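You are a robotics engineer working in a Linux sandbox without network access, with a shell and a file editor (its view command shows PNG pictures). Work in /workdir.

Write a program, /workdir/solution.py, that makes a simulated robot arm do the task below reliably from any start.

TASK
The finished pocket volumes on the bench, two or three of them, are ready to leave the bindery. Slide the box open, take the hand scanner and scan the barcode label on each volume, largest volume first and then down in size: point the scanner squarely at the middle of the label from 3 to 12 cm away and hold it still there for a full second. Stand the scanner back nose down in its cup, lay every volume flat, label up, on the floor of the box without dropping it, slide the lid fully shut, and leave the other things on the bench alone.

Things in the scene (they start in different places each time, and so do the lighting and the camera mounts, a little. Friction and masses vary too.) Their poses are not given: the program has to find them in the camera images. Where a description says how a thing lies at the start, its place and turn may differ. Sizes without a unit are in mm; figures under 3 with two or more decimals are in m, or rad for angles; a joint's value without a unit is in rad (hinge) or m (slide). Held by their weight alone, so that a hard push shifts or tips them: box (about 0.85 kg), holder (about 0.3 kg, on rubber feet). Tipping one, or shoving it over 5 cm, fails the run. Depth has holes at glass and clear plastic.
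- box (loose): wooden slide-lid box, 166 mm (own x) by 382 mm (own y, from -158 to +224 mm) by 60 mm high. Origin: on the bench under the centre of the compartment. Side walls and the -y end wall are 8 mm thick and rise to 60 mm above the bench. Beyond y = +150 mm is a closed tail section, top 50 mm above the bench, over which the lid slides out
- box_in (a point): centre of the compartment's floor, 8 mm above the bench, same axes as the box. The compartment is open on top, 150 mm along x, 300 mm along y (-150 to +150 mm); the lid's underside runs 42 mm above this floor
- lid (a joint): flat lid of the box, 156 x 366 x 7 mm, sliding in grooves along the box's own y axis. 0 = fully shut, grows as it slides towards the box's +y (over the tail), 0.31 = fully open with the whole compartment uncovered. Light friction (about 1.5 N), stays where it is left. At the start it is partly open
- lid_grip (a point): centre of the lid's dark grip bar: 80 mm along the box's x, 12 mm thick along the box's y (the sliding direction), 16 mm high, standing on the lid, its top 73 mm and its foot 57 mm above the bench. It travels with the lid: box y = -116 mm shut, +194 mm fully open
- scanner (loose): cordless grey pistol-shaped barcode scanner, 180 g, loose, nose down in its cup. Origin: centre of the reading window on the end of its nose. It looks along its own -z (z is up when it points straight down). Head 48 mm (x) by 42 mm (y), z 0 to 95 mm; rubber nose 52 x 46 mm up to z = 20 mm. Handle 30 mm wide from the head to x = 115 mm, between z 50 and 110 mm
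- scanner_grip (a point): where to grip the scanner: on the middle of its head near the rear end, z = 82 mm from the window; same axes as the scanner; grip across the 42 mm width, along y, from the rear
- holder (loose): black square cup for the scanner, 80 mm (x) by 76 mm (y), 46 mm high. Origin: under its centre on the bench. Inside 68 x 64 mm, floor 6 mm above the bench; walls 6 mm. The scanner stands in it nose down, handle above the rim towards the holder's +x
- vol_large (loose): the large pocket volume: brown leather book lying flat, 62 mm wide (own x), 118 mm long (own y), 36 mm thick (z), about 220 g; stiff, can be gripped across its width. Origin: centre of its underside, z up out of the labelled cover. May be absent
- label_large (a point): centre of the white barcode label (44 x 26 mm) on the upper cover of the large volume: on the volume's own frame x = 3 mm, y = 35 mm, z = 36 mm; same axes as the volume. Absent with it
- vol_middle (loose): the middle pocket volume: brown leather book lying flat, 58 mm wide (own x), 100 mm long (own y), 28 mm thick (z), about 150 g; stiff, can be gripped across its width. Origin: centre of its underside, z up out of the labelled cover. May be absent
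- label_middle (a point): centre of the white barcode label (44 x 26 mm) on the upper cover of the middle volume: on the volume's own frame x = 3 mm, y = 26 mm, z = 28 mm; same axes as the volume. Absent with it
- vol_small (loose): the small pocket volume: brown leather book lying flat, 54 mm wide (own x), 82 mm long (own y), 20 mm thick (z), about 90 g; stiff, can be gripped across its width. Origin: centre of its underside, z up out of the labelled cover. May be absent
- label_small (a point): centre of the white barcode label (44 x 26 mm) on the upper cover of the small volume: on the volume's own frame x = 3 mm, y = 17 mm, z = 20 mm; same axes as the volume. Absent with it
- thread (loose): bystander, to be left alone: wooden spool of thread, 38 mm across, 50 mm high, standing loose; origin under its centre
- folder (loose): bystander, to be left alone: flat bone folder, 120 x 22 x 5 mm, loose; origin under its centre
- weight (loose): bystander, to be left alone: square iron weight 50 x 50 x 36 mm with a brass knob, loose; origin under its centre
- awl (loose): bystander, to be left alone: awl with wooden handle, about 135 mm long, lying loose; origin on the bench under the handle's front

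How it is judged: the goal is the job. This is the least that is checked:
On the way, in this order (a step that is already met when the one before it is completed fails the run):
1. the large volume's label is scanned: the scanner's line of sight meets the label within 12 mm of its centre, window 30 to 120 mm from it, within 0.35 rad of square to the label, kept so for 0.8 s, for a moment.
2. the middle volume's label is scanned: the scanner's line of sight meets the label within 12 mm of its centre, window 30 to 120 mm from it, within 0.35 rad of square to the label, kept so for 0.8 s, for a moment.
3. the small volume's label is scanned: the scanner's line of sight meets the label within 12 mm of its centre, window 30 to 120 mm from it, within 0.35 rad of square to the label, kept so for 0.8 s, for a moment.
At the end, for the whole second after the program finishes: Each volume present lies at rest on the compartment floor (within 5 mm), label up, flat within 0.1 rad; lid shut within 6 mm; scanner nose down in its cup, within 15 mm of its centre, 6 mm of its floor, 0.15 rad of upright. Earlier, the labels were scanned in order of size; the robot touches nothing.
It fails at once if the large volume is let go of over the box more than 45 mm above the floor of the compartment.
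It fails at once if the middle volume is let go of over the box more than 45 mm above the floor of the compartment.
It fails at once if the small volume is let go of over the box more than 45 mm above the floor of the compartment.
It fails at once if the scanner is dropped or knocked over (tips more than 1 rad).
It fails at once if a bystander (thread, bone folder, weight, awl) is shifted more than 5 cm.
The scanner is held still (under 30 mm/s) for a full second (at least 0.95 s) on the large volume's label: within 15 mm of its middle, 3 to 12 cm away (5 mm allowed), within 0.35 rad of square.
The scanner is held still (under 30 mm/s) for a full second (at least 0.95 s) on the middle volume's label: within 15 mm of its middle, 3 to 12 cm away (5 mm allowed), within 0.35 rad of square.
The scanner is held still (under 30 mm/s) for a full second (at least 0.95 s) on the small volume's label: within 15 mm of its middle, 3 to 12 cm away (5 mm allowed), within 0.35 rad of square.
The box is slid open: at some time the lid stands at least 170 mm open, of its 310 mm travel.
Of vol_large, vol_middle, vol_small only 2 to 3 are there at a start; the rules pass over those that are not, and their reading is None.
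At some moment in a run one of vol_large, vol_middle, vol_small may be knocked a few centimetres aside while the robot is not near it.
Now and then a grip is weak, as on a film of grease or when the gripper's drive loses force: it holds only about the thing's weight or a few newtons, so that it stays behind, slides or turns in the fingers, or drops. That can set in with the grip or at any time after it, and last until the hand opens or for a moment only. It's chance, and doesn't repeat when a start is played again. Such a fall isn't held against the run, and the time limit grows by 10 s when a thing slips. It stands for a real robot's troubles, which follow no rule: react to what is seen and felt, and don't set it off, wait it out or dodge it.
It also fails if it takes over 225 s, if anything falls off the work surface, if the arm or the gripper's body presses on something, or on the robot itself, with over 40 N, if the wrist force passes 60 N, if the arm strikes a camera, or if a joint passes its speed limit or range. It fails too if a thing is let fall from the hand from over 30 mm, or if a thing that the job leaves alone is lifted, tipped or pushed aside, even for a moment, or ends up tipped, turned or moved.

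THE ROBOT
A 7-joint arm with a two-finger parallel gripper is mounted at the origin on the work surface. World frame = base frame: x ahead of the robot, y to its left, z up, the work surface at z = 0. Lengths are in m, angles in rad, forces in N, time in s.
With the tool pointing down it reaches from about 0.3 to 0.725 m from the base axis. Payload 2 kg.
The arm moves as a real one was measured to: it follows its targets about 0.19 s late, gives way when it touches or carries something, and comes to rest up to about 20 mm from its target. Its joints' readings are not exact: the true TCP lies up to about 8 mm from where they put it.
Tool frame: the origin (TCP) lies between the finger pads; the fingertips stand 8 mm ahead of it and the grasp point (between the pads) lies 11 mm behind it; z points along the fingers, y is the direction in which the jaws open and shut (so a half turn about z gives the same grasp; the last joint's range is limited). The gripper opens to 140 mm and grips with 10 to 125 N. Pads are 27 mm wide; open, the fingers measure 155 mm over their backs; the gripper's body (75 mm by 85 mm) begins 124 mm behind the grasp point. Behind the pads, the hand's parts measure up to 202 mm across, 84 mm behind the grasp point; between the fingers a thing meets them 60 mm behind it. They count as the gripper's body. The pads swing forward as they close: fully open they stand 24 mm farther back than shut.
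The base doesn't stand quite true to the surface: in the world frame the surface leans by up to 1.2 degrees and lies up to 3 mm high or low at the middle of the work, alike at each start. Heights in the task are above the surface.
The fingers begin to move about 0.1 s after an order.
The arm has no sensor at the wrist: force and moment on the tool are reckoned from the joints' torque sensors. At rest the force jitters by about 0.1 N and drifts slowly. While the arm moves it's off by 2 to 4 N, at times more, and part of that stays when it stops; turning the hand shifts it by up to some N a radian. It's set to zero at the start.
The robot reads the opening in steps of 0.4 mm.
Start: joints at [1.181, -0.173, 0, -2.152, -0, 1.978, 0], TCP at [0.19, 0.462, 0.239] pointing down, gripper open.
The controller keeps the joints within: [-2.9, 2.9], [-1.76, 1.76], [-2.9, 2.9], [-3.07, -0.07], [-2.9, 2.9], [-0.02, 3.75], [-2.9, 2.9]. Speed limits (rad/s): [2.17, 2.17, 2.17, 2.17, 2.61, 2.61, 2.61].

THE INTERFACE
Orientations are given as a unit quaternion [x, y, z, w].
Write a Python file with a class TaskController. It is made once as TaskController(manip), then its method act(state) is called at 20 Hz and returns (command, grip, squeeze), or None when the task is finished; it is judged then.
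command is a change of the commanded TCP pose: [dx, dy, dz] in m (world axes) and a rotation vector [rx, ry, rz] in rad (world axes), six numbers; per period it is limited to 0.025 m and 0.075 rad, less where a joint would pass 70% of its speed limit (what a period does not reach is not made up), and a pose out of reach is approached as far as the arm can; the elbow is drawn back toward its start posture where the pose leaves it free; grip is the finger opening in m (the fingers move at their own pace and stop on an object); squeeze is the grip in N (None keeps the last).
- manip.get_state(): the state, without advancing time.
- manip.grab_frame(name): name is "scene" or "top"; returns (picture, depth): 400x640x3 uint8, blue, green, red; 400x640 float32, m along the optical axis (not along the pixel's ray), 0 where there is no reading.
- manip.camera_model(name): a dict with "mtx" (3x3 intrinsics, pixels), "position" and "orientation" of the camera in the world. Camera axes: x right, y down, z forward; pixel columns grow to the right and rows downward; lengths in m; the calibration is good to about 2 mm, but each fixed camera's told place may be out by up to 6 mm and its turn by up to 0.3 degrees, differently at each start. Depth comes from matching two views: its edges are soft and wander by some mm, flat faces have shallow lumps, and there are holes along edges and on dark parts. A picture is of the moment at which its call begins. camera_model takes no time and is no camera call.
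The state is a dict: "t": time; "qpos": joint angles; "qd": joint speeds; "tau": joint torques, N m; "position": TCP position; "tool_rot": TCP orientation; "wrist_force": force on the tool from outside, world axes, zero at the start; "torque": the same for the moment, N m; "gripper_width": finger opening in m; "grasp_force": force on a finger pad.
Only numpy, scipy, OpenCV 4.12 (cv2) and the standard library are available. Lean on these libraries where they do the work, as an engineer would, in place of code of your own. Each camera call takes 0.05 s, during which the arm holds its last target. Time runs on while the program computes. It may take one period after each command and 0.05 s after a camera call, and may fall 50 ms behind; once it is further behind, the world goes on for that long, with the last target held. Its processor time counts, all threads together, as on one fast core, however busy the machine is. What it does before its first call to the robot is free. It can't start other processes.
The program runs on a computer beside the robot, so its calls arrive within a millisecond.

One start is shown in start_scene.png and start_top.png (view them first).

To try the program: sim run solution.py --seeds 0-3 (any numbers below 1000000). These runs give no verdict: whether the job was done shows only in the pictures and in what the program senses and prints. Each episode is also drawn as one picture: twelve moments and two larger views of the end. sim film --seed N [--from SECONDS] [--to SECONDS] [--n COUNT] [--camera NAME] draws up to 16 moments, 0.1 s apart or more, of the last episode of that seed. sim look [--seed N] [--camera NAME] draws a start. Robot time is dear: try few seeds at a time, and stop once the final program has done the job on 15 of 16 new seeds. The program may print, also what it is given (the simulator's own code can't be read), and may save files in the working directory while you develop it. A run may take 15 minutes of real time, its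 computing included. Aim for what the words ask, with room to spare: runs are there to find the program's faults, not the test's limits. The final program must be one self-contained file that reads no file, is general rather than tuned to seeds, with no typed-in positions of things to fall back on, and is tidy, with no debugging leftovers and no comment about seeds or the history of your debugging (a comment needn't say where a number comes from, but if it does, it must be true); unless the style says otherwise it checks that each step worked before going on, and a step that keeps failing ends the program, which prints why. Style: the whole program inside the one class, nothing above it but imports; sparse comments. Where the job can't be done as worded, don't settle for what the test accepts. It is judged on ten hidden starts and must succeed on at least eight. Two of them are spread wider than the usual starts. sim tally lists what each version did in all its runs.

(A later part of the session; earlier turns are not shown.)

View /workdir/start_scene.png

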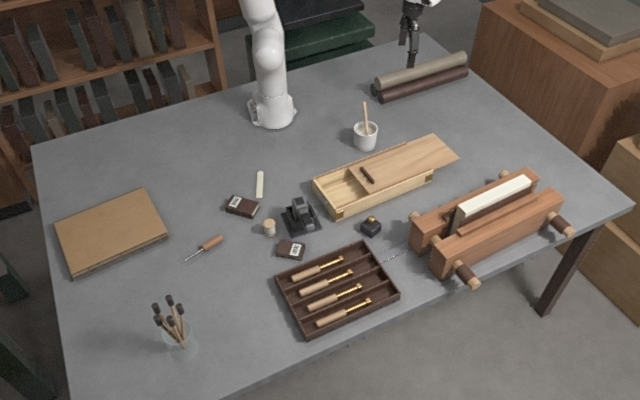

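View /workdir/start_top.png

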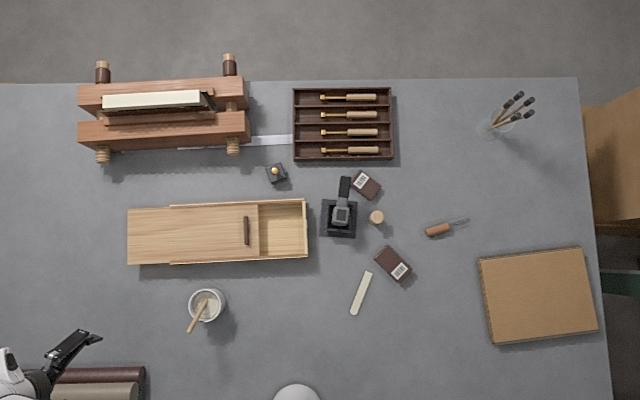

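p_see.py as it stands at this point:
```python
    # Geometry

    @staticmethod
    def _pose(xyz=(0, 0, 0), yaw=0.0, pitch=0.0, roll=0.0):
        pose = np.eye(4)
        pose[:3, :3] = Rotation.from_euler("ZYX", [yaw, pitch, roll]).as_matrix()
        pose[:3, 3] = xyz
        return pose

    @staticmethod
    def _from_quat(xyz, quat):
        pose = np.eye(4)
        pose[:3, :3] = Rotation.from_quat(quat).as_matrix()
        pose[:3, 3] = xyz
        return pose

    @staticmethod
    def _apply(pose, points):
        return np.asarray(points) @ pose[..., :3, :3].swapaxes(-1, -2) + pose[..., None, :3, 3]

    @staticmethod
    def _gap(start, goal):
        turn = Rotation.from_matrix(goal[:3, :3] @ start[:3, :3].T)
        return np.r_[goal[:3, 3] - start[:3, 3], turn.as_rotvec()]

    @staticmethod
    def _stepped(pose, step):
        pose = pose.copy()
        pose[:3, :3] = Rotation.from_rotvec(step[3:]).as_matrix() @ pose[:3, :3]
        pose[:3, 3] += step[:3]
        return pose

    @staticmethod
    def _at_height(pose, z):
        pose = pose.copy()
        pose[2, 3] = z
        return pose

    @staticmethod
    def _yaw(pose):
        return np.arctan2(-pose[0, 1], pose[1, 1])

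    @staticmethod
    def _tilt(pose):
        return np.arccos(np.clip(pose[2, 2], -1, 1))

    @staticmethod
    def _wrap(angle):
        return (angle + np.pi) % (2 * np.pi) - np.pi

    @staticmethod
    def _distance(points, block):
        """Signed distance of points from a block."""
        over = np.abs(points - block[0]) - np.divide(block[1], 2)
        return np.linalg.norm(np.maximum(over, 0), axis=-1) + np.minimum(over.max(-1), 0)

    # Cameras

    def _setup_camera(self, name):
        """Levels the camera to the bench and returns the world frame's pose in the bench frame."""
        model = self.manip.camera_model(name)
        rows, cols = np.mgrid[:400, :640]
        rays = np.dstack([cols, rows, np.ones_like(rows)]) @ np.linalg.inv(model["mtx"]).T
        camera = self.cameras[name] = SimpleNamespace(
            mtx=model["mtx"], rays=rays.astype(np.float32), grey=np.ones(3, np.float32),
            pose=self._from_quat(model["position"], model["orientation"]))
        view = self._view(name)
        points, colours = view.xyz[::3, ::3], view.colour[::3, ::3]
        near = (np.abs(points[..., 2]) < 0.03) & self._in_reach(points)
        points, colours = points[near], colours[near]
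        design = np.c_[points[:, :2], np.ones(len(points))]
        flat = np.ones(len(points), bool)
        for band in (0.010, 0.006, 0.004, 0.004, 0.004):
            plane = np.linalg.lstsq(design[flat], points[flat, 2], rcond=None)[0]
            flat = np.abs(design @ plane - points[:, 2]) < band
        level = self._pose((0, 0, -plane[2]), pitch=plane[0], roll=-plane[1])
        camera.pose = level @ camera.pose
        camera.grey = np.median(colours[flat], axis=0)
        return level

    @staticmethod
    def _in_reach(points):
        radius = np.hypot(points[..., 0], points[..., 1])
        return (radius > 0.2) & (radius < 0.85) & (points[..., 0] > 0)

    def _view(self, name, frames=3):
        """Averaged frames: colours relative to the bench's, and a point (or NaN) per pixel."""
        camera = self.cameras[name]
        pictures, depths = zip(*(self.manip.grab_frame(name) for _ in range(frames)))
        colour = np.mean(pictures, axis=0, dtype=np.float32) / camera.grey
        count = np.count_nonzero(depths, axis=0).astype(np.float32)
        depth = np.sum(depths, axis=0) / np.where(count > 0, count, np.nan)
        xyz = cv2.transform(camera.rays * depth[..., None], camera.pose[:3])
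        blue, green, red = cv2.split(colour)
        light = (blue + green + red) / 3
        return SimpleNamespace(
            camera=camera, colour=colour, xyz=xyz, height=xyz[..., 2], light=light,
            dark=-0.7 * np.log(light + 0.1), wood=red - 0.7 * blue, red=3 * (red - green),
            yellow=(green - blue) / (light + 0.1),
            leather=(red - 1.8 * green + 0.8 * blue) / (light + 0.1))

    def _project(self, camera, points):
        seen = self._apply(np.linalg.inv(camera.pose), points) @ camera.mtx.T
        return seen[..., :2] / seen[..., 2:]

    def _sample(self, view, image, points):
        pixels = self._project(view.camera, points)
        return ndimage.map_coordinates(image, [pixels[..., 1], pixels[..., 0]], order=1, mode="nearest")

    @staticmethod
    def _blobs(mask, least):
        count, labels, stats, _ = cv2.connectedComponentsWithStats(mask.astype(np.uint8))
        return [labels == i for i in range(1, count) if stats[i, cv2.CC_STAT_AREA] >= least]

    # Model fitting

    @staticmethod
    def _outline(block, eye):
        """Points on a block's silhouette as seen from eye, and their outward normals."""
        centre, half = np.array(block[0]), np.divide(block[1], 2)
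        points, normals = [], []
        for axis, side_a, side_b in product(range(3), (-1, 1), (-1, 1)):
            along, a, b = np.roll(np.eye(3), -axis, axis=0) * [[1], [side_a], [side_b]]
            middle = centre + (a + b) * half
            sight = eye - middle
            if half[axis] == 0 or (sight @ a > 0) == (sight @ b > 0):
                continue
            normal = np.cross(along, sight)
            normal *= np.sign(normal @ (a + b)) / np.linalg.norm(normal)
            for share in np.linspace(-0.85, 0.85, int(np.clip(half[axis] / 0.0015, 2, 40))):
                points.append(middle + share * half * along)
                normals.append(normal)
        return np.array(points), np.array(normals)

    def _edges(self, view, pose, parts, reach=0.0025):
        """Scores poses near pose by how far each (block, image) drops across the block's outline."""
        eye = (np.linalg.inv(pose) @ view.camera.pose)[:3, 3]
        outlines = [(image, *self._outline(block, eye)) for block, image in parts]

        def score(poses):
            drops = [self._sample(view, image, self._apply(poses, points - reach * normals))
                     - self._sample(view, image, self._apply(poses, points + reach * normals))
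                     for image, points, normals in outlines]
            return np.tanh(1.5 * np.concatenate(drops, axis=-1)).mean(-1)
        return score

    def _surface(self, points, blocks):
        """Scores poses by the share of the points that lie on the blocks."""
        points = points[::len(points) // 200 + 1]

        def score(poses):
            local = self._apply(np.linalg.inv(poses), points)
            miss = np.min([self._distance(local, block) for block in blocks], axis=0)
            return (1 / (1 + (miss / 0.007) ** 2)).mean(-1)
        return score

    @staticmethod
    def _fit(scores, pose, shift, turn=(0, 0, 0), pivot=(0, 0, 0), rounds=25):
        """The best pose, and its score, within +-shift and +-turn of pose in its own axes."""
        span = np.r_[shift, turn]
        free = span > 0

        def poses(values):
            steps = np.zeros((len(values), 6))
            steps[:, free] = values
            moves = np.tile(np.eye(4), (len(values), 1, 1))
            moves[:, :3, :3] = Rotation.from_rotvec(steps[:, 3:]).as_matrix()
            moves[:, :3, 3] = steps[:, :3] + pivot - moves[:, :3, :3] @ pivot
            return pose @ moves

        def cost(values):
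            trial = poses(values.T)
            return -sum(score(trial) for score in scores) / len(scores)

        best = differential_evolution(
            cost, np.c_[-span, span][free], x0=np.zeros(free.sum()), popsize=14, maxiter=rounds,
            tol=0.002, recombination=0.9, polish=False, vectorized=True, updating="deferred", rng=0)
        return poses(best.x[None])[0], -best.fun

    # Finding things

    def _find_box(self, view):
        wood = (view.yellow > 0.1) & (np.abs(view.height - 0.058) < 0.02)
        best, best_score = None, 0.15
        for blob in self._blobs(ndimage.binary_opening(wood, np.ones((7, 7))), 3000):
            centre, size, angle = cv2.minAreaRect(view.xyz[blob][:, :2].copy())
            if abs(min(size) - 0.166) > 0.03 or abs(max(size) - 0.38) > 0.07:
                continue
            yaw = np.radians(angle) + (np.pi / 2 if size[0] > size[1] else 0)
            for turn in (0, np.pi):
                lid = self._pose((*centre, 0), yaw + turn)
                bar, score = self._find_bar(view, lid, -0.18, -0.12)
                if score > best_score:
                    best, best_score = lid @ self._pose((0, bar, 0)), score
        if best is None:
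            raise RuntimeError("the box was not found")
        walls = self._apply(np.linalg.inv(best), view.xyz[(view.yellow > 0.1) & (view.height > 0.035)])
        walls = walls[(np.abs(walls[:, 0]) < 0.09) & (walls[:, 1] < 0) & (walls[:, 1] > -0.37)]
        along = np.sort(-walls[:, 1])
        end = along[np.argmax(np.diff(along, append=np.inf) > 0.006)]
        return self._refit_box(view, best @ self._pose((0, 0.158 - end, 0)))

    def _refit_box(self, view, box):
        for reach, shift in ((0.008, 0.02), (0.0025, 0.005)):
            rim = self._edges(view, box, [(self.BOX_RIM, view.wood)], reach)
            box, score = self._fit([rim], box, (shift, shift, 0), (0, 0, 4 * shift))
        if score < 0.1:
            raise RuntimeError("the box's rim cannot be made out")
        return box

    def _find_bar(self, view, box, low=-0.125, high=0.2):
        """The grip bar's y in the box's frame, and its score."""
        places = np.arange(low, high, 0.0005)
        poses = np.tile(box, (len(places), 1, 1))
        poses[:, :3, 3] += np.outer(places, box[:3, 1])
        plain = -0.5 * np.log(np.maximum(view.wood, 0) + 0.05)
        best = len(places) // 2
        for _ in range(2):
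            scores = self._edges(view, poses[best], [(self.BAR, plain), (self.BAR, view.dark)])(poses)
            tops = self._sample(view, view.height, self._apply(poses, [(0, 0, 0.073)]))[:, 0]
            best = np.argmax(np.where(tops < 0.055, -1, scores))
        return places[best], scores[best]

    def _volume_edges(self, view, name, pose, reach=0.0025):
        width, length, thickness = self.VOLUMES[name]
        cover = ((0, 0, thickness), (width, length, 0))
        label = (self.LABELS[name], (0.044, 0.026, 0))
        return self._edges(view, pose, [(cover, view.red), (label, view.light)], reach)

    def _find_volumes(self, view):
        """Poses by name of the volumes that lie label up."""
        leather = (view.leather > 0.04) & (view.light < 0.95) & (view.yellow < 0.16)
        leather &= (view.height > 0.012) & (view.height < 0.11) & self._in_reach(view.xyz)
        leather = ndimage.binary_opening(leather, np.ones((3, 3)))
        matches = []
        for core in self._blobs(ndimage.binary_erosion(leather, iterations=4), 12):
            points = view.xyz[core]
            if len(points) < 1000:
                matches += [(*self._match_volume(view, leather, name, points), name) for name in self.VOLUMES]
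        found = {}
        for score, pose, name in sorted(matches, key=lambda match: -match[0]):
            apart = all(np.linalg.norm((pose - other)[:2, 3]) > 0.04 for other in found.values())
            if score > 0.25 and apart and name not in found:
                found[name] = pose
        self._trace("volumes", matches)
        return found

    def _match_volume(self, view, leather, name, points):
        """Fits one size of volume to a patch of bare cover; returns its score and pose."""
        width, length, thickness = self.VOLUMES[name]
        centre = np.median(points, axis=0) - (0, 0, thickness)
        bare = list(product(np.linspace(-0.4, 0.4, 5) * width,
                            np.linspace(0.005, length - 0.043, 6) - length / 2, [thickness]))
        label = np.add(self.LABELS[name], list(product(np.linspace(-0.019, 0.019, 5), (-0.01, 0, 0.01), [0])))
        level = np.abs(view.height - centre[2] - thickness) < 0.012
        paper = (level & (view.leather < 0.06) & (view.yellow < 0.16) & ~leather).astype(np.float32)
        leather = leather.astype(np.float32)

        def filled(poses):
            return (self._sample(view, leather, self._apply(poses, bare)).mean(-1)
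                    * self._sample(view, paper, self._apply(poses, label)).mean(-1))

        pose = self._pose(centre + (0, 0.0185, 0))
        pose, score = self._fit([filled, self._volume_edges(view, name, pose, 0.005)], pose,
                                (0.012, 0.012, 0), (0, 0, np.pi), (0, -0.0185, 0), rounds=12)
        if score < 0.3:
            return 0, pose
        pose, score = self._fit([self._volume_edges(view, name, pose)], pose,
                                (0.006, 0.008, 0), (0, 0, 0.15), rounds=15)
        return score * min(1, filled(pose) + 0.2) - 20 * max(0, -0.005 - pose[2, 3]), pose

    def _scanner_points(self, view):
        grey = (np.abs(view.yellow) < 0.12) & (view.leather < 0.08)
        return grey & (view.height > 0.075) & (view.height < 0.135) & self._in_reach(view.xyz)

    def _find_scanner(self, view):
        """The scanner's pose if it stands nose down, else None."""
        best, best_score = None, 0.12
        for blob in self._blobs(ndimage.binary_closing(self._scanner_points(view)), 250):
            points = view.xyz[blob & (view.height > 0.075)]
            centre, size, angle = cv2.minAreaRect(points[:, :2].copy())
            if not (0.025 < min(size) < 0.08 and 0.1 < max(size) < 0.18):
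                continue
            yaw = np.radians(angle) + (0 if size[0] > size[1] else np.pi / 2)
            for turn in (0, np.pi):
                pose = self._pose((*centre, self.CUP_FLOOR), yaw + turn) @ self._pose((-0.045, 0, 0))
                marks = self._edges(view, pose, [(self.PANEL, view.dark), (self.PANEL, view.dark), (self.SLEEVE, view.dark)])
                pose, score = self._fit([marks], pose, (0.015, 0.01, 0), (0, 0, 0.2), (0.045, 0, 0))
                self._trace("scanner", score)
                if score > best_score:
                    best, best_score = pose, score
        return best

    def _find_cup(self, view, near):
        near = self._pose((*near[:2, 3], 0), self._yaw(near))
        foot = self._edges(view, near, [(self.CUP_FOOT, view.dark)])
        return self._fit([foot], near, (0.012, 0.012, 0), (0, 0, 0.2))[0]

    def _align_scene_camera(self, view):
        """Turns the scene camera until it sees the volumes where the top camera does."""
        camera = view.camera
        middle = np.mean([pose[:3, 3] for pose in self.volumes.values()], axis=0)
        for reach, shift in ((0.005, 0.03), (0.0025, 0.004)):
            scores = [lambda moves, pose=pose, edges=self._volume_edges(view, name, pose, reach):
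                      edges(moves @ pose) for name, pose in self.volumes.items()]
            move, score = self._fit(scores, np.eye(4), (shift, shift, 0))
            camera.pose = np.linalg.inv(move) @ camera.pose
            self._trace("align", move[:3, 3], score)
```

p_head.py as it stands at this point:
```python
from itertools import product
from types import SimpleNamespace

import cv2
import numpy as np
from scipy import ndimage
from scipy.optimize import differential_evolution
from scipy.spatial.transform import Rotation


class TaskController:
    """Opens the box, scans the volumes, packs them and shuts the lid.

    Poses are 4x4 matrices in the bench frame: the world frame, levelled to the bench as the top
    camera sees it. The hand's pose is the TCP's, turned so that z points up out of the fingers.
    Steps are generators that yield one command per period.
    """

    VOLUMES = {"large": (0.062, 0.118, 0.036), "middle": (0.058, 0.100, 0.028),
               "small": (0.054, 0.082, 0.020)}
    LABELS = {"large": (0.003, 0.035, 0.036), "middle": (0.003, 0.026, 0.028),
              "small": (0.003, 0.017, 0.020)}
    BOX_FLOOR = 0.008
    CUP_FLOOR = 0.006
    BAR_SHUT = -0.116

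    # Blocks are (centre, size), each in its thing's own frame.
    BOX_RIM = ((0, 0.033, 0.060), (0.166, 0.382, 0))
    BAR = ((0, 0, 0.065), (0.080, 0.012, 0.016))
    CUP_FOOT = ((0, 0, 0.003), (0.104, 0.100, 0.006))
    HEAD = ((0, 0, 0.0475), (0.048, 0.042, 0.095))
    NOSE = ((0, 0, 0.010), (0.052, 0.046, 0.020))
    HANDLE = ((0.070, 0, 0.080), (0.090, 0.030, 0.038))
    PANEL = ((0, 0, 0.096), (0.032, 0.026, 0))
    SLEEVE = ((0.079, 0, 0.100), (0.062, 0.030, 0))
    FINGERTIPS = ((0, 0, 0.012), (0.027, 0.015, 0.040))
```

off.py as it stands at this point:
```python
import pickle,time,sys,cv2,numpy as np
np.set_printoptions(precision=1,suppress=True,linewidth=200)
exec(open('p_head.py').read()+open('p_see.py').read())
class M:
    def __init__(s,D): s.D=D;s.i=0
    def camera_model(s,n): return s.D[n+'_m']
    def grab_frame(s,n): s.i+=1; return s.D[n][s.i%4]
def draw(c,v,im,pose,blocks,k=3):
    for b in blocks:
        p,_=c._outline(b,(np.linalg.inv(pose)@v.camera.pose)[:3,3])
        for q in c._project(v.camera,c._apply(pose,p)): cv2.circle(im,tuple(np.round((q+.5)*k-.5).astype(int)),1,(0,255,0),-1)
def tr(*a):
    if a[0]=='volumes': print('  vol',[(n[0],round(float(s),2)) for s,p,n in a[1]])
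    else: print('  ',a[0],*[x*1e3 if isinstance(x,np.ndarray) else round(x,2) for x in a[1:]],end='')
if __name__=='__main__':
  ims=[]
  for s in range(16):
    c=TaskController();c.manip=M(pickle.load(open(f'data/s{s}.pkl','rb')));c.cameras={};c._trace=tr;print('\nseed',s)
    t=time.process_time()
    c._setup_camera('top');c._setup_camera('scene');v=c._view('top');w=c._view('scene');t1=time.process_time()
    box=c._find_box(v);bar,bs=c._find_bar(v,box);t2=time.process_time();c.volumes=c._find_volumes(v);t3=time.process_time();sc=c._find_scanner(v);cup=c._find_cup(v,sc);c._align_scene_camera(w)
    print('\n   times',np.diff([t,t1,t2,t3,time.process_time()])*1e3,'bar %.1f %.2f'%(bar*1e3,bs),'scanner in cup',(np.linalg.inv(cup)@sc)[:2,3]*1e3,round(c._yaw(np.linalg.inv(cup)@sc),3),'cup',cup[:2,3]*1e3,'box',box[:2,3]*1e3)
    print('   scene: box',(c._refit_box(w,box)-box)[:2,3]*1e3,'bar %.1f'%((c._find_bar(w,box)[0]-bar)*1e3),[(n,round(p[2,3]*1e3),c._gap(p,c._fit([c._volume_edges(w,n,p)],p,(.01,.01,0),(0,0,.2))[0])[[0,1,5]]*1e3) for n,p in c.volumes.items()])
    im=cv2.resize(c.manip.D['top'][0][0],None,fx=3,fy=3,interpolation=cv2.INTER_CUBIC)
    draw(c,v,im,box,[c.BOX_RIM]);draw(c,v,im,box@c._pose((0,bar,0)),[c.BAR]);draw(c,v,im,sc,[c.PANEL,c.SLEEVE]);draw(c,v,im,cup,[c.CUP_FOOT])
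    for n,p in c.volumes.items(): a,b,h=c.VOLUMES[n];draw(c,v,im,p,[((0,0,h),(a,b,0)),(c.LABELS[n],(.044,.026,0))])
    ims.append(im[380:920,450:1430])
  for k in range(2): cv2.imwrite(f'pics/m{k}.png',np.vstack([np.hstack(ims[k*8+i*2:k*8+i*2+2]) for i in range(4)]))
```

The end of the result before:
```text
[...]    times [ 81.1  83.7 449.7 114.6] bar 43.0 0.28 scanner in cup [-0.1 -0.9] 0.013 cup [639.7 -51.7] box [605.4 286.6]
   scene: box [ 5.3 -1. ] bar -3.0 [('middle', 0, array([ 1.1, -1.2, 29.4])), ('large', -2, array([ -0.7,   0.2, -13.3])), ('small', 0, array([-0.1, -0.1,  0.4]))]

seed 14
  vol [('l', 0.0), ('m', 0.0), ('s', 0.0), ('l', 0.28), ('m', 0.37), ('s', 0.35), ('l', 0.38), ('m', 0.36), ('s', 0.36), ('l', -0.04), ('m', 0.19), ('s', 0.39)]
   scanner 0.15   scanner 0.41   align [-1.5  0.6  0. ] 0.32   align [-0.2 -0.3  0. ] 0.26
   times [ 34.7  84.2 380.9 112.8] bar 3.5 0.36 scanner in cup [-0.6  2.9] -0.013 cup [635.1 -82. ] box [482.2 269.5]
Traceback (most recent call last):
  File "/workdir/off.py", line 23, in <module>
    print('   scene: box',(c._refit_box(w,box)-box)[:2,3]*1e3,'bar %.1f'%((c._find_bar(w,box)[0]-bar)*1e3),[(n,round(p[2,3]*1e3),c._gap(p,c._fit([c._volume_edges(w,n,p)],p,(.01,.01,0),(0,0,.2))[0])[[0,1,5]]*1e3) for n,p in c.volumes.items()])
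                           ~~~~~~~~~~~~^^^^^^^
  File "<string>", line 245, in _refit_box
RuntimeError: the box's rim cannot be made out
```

```bash
cd /workdir; python3 - <<'E'
t=open('p_see.py').read()
t=t.replace("""        return score * min(1, filled(pose) + 0.2) - 20 * max(0, -0.005 - pose[2, 3]), pose
""","""        beyond = list(product(np.linspace(-0.4, 0.4, 5) * width, [-length / 2 - 0.011], [thickness]))
        overrun = self._sample(view, leather * level, self._apply(pose, beyond)).mean()
        sunk = max(0, -0.005 - pose[2, 3])
        afloat = min(abs(pose[2, 3]), 0.008)
        return score * min(1, filled(pose) + 0.2) - 0.08 * overrun - 20 * sunk - 3 * afloat, pose
""").replace("score > 0.25 and apart","score > 0.2 and apart")
open('p_see.py','w').write(t)
t=open('p_head.py').read()
t=t.replace("SLEEVE = ((0.079, 0, 0.100), (0.062, 0.030, 0))","SLEEVE = ((0.081, 0, 0.092), (0.060, 0.029, 0.016))")
open('p_head.py','w').write(t)
t=open('off.py').read()
t=t.replace("'   scene: box',(c._refit_box(w,box)-box)[:2,3]*1e3,","'   scene:',")
open('off.py','w').write(t)
E
OMP_NUM_THREADS=1 python3 off.py | grep -E "vol|times" | sed "s/('l', 0.0), ('m', 0.0), ('s', 0.0)//g"
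```

View /workdir/pics/m0.png

```text
  vol [('l', 0.39), ('m', 0.26), ('s', 0.27), ('l', 0.27), ('m', 0.38), ('s', 0.26), ('l', 0.0), ('m', 0.12), ('s', 0.39), ]
   times [ 50.8  75.5 340.  117.4] bar 28.0 0.34 scanner in cup [2.7 3.1] -0.017 cup [621.7 -56.8] box [455.9 165.6]
  vol [('l', 0.0), ('m', 0.23), ('s', 0.41), ('l', 0.22), ('m', 0.39), ('s', 0.27), ('l', 0.39), ('m', 0.27), ('s', 0.26), ]
   times [ 43.3  75.8 326.7 116.7] bar -42.0 0.38 scanner in cup [0.5 3.1] 0.019 cup [525.8  -1.3] box [554.4 296.2]
  vol [('l', 0.36), ('m', 0.26), ('s', 0.24), ('l', 0.25), ('m', 0.39), ('s', 0.27), ('l', -0.02), ('m', 0.22), ('s', 0.4), ]
   times [ 51.9  75.6 357.7 115.7] bar -2.5 0.32 scanner in cup [0.1 1.5] -0.022 cup [647.7 -74.8] box [509. 124.]
  vol [, , , ('l', 0.22), ('m', 0.37), ('s', 0.26), ('l', 0.37), ('m', 0.25), ('s', 0.25), ('l', -0.12), ('m', 0.12), ('s', 0.36), , ]
   times [ 31.   85.8 569.6 115.9] bar -75.0 0.28 scanner in cup [-3.8  1.1] -0.03 cup [ 641.6 -201.2] box [565.6 186.6]
  vol [, , ('l', 0.19), ('m', 0.36), ('s', 0.26), ('l', 0.0), ('m', 0.1), ('s', 0.39), ]
   times [ 45.7  73.7 350.8  90.6] bar -0.5 0.28 scanner in cup [3.  4.4] -0.032 cup [533.9 -16.9] box [560.3 271.4]
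  vol [('l', 0.17), ('m', 0.39), ('s', 0.28), ('l', 0.37), ('m', 0.25), ('s', 0.25), ('l', -0.11), ('m', 0.12), ('s', 0.4)]
   times [ 29.6  72.7 292.9 110.2] bar -78.0 0.32 scanner in cup [1.9 1.9] -0.022 cup [614.5  -6.9] box [470.9 181.5]
  vol [('l', 0.34), ('m', 0.24), ('s', 0.23), ('l', 0.24), ('m', 0.34), ('s', 0.23), ]
   times [ 59.3  77.6 255.8  90.6] bar 52.5 0.29 scanner in cup [-0.4 -3.7] -0.075 cup [ 625.5 -173.5] box [493.7 268.2]
  vol [, ('l', 0.37), ('m', 0.24), ('s', 0.24), ('l', 0.24), ('m', 0.39), ('s', 0.26), ('l', -0.07), ('m', 0.18), ('s', 0.38), ]
   times [ 30.5  77.8 410.9 109.5] bar -44.0 0.39 scanner in cup [ 1.4 -0.4] -0.054 cup [ 662.7 -136.6] box [505.4 328. ]
  vol [, , ('l', -0.06), ('m', 0.2), ('s', 0.4), ('l', 0.4), ('m', 0.28), ('s', 0.26), ('l', 0.21), ('m', 0.37), ('s', 0.26), ]
   times [ 35.3  77.  496.9 116.1] bar 36.0 0.42 scanner in cup [-1.1 -1.6] -0.046 cup [ 634.6 -216.2] box [541.4 252. ]
  vol [('l', 0.0), ('m', 0.15), ('s', 0.39), ('l', 0.2), ('m', 0.39), ('s', 0.27)]
   times [ 75.9  78.9 180.   97.6] bar -75.0 0.37 scanner in cup [-0.5  0.6] -0.043 cup [ 596.3 -129.4] box [557.8 261.8]
  vol [, , ('l', 0.35), ('m', 0.24), ('s', 0.24), ('l', 0.19), ('m', 0.36), ('s', 0.24), ('l', -0.06), ('m', 0.18), ('s', 0.37), ]
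   times [ 30.8  71.9 476.  107.1] bar -14.5 0.28 scanner in cup [4.9 3.6] -0.039 cup [560.4 -67.5] box [492.5 189.1]
  vol [('l', 0.37), ('m', 0.25), ('s', 0.25), ('l', 0.0), ('m', 0.17), ('s', 0.4)]
   times [ 32.6  72.2 191.7  99.7] bar -21.5 0.31 scanner in cup [2.4 1. ] 0.045 cup [543. -17.] box [594.8 284. ]
  vol [('l', 0.39), ('m', 0.26), ('s', 0.26), ('l', 0.0), ('m', 0.14), ('s', 0.4), ('l', 0.25), ('m', 0.39), ('s', 0.27), , ]
   times [ 78.1  86.9 410.8 104.2] bar -37.0 0.32 scanner in cup [ 3.  -1.9] -0.058 cup [626.2 -44.9] box [468.3 267.4]
  vol [, , ('l', 0.35), ('m', 0.25), ('s', 0.25), ('l', 0.22), ('m', 0.37), ('s', 0.26), ('l', -0.1), ('m', 0.12), ('s', 0.35)]
   times [ 30.6  72.1 403.8  97.8] bar 43.0 0.28 scanner in cup [ 0.8 -1.1] 0.023 cup [639.5 -51.6] box [605.4 286.6]
  vol [, ('l', 0.26), ('m', 0.37), ('s', 0.25), ('l', 0.38), ('m', 0.25), ('s', 0.25), ('l', -0.07), ('m', 0.17), ('s', 0.39)]
   times [ 31.3  76.6 345.8 111.8] bar 3.5 0.36 scanner in cup [-0.2  2.8] -0.01 cup [635.1 -82.1] box [482.2 269.5]
  vol [, , ('l', 0.36), ('m', 0.25), ('s', 0.24), ('l', 0.0), ('m', 0.12), ('s', 0.37), ]
   times [ 76.8  72.8 335.7  94.3] bar -6.5 0.31 scanner in cup [4.7 1.5] 0.02 cup [ 565.5 -116.8] box [501.8 266.1]
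```

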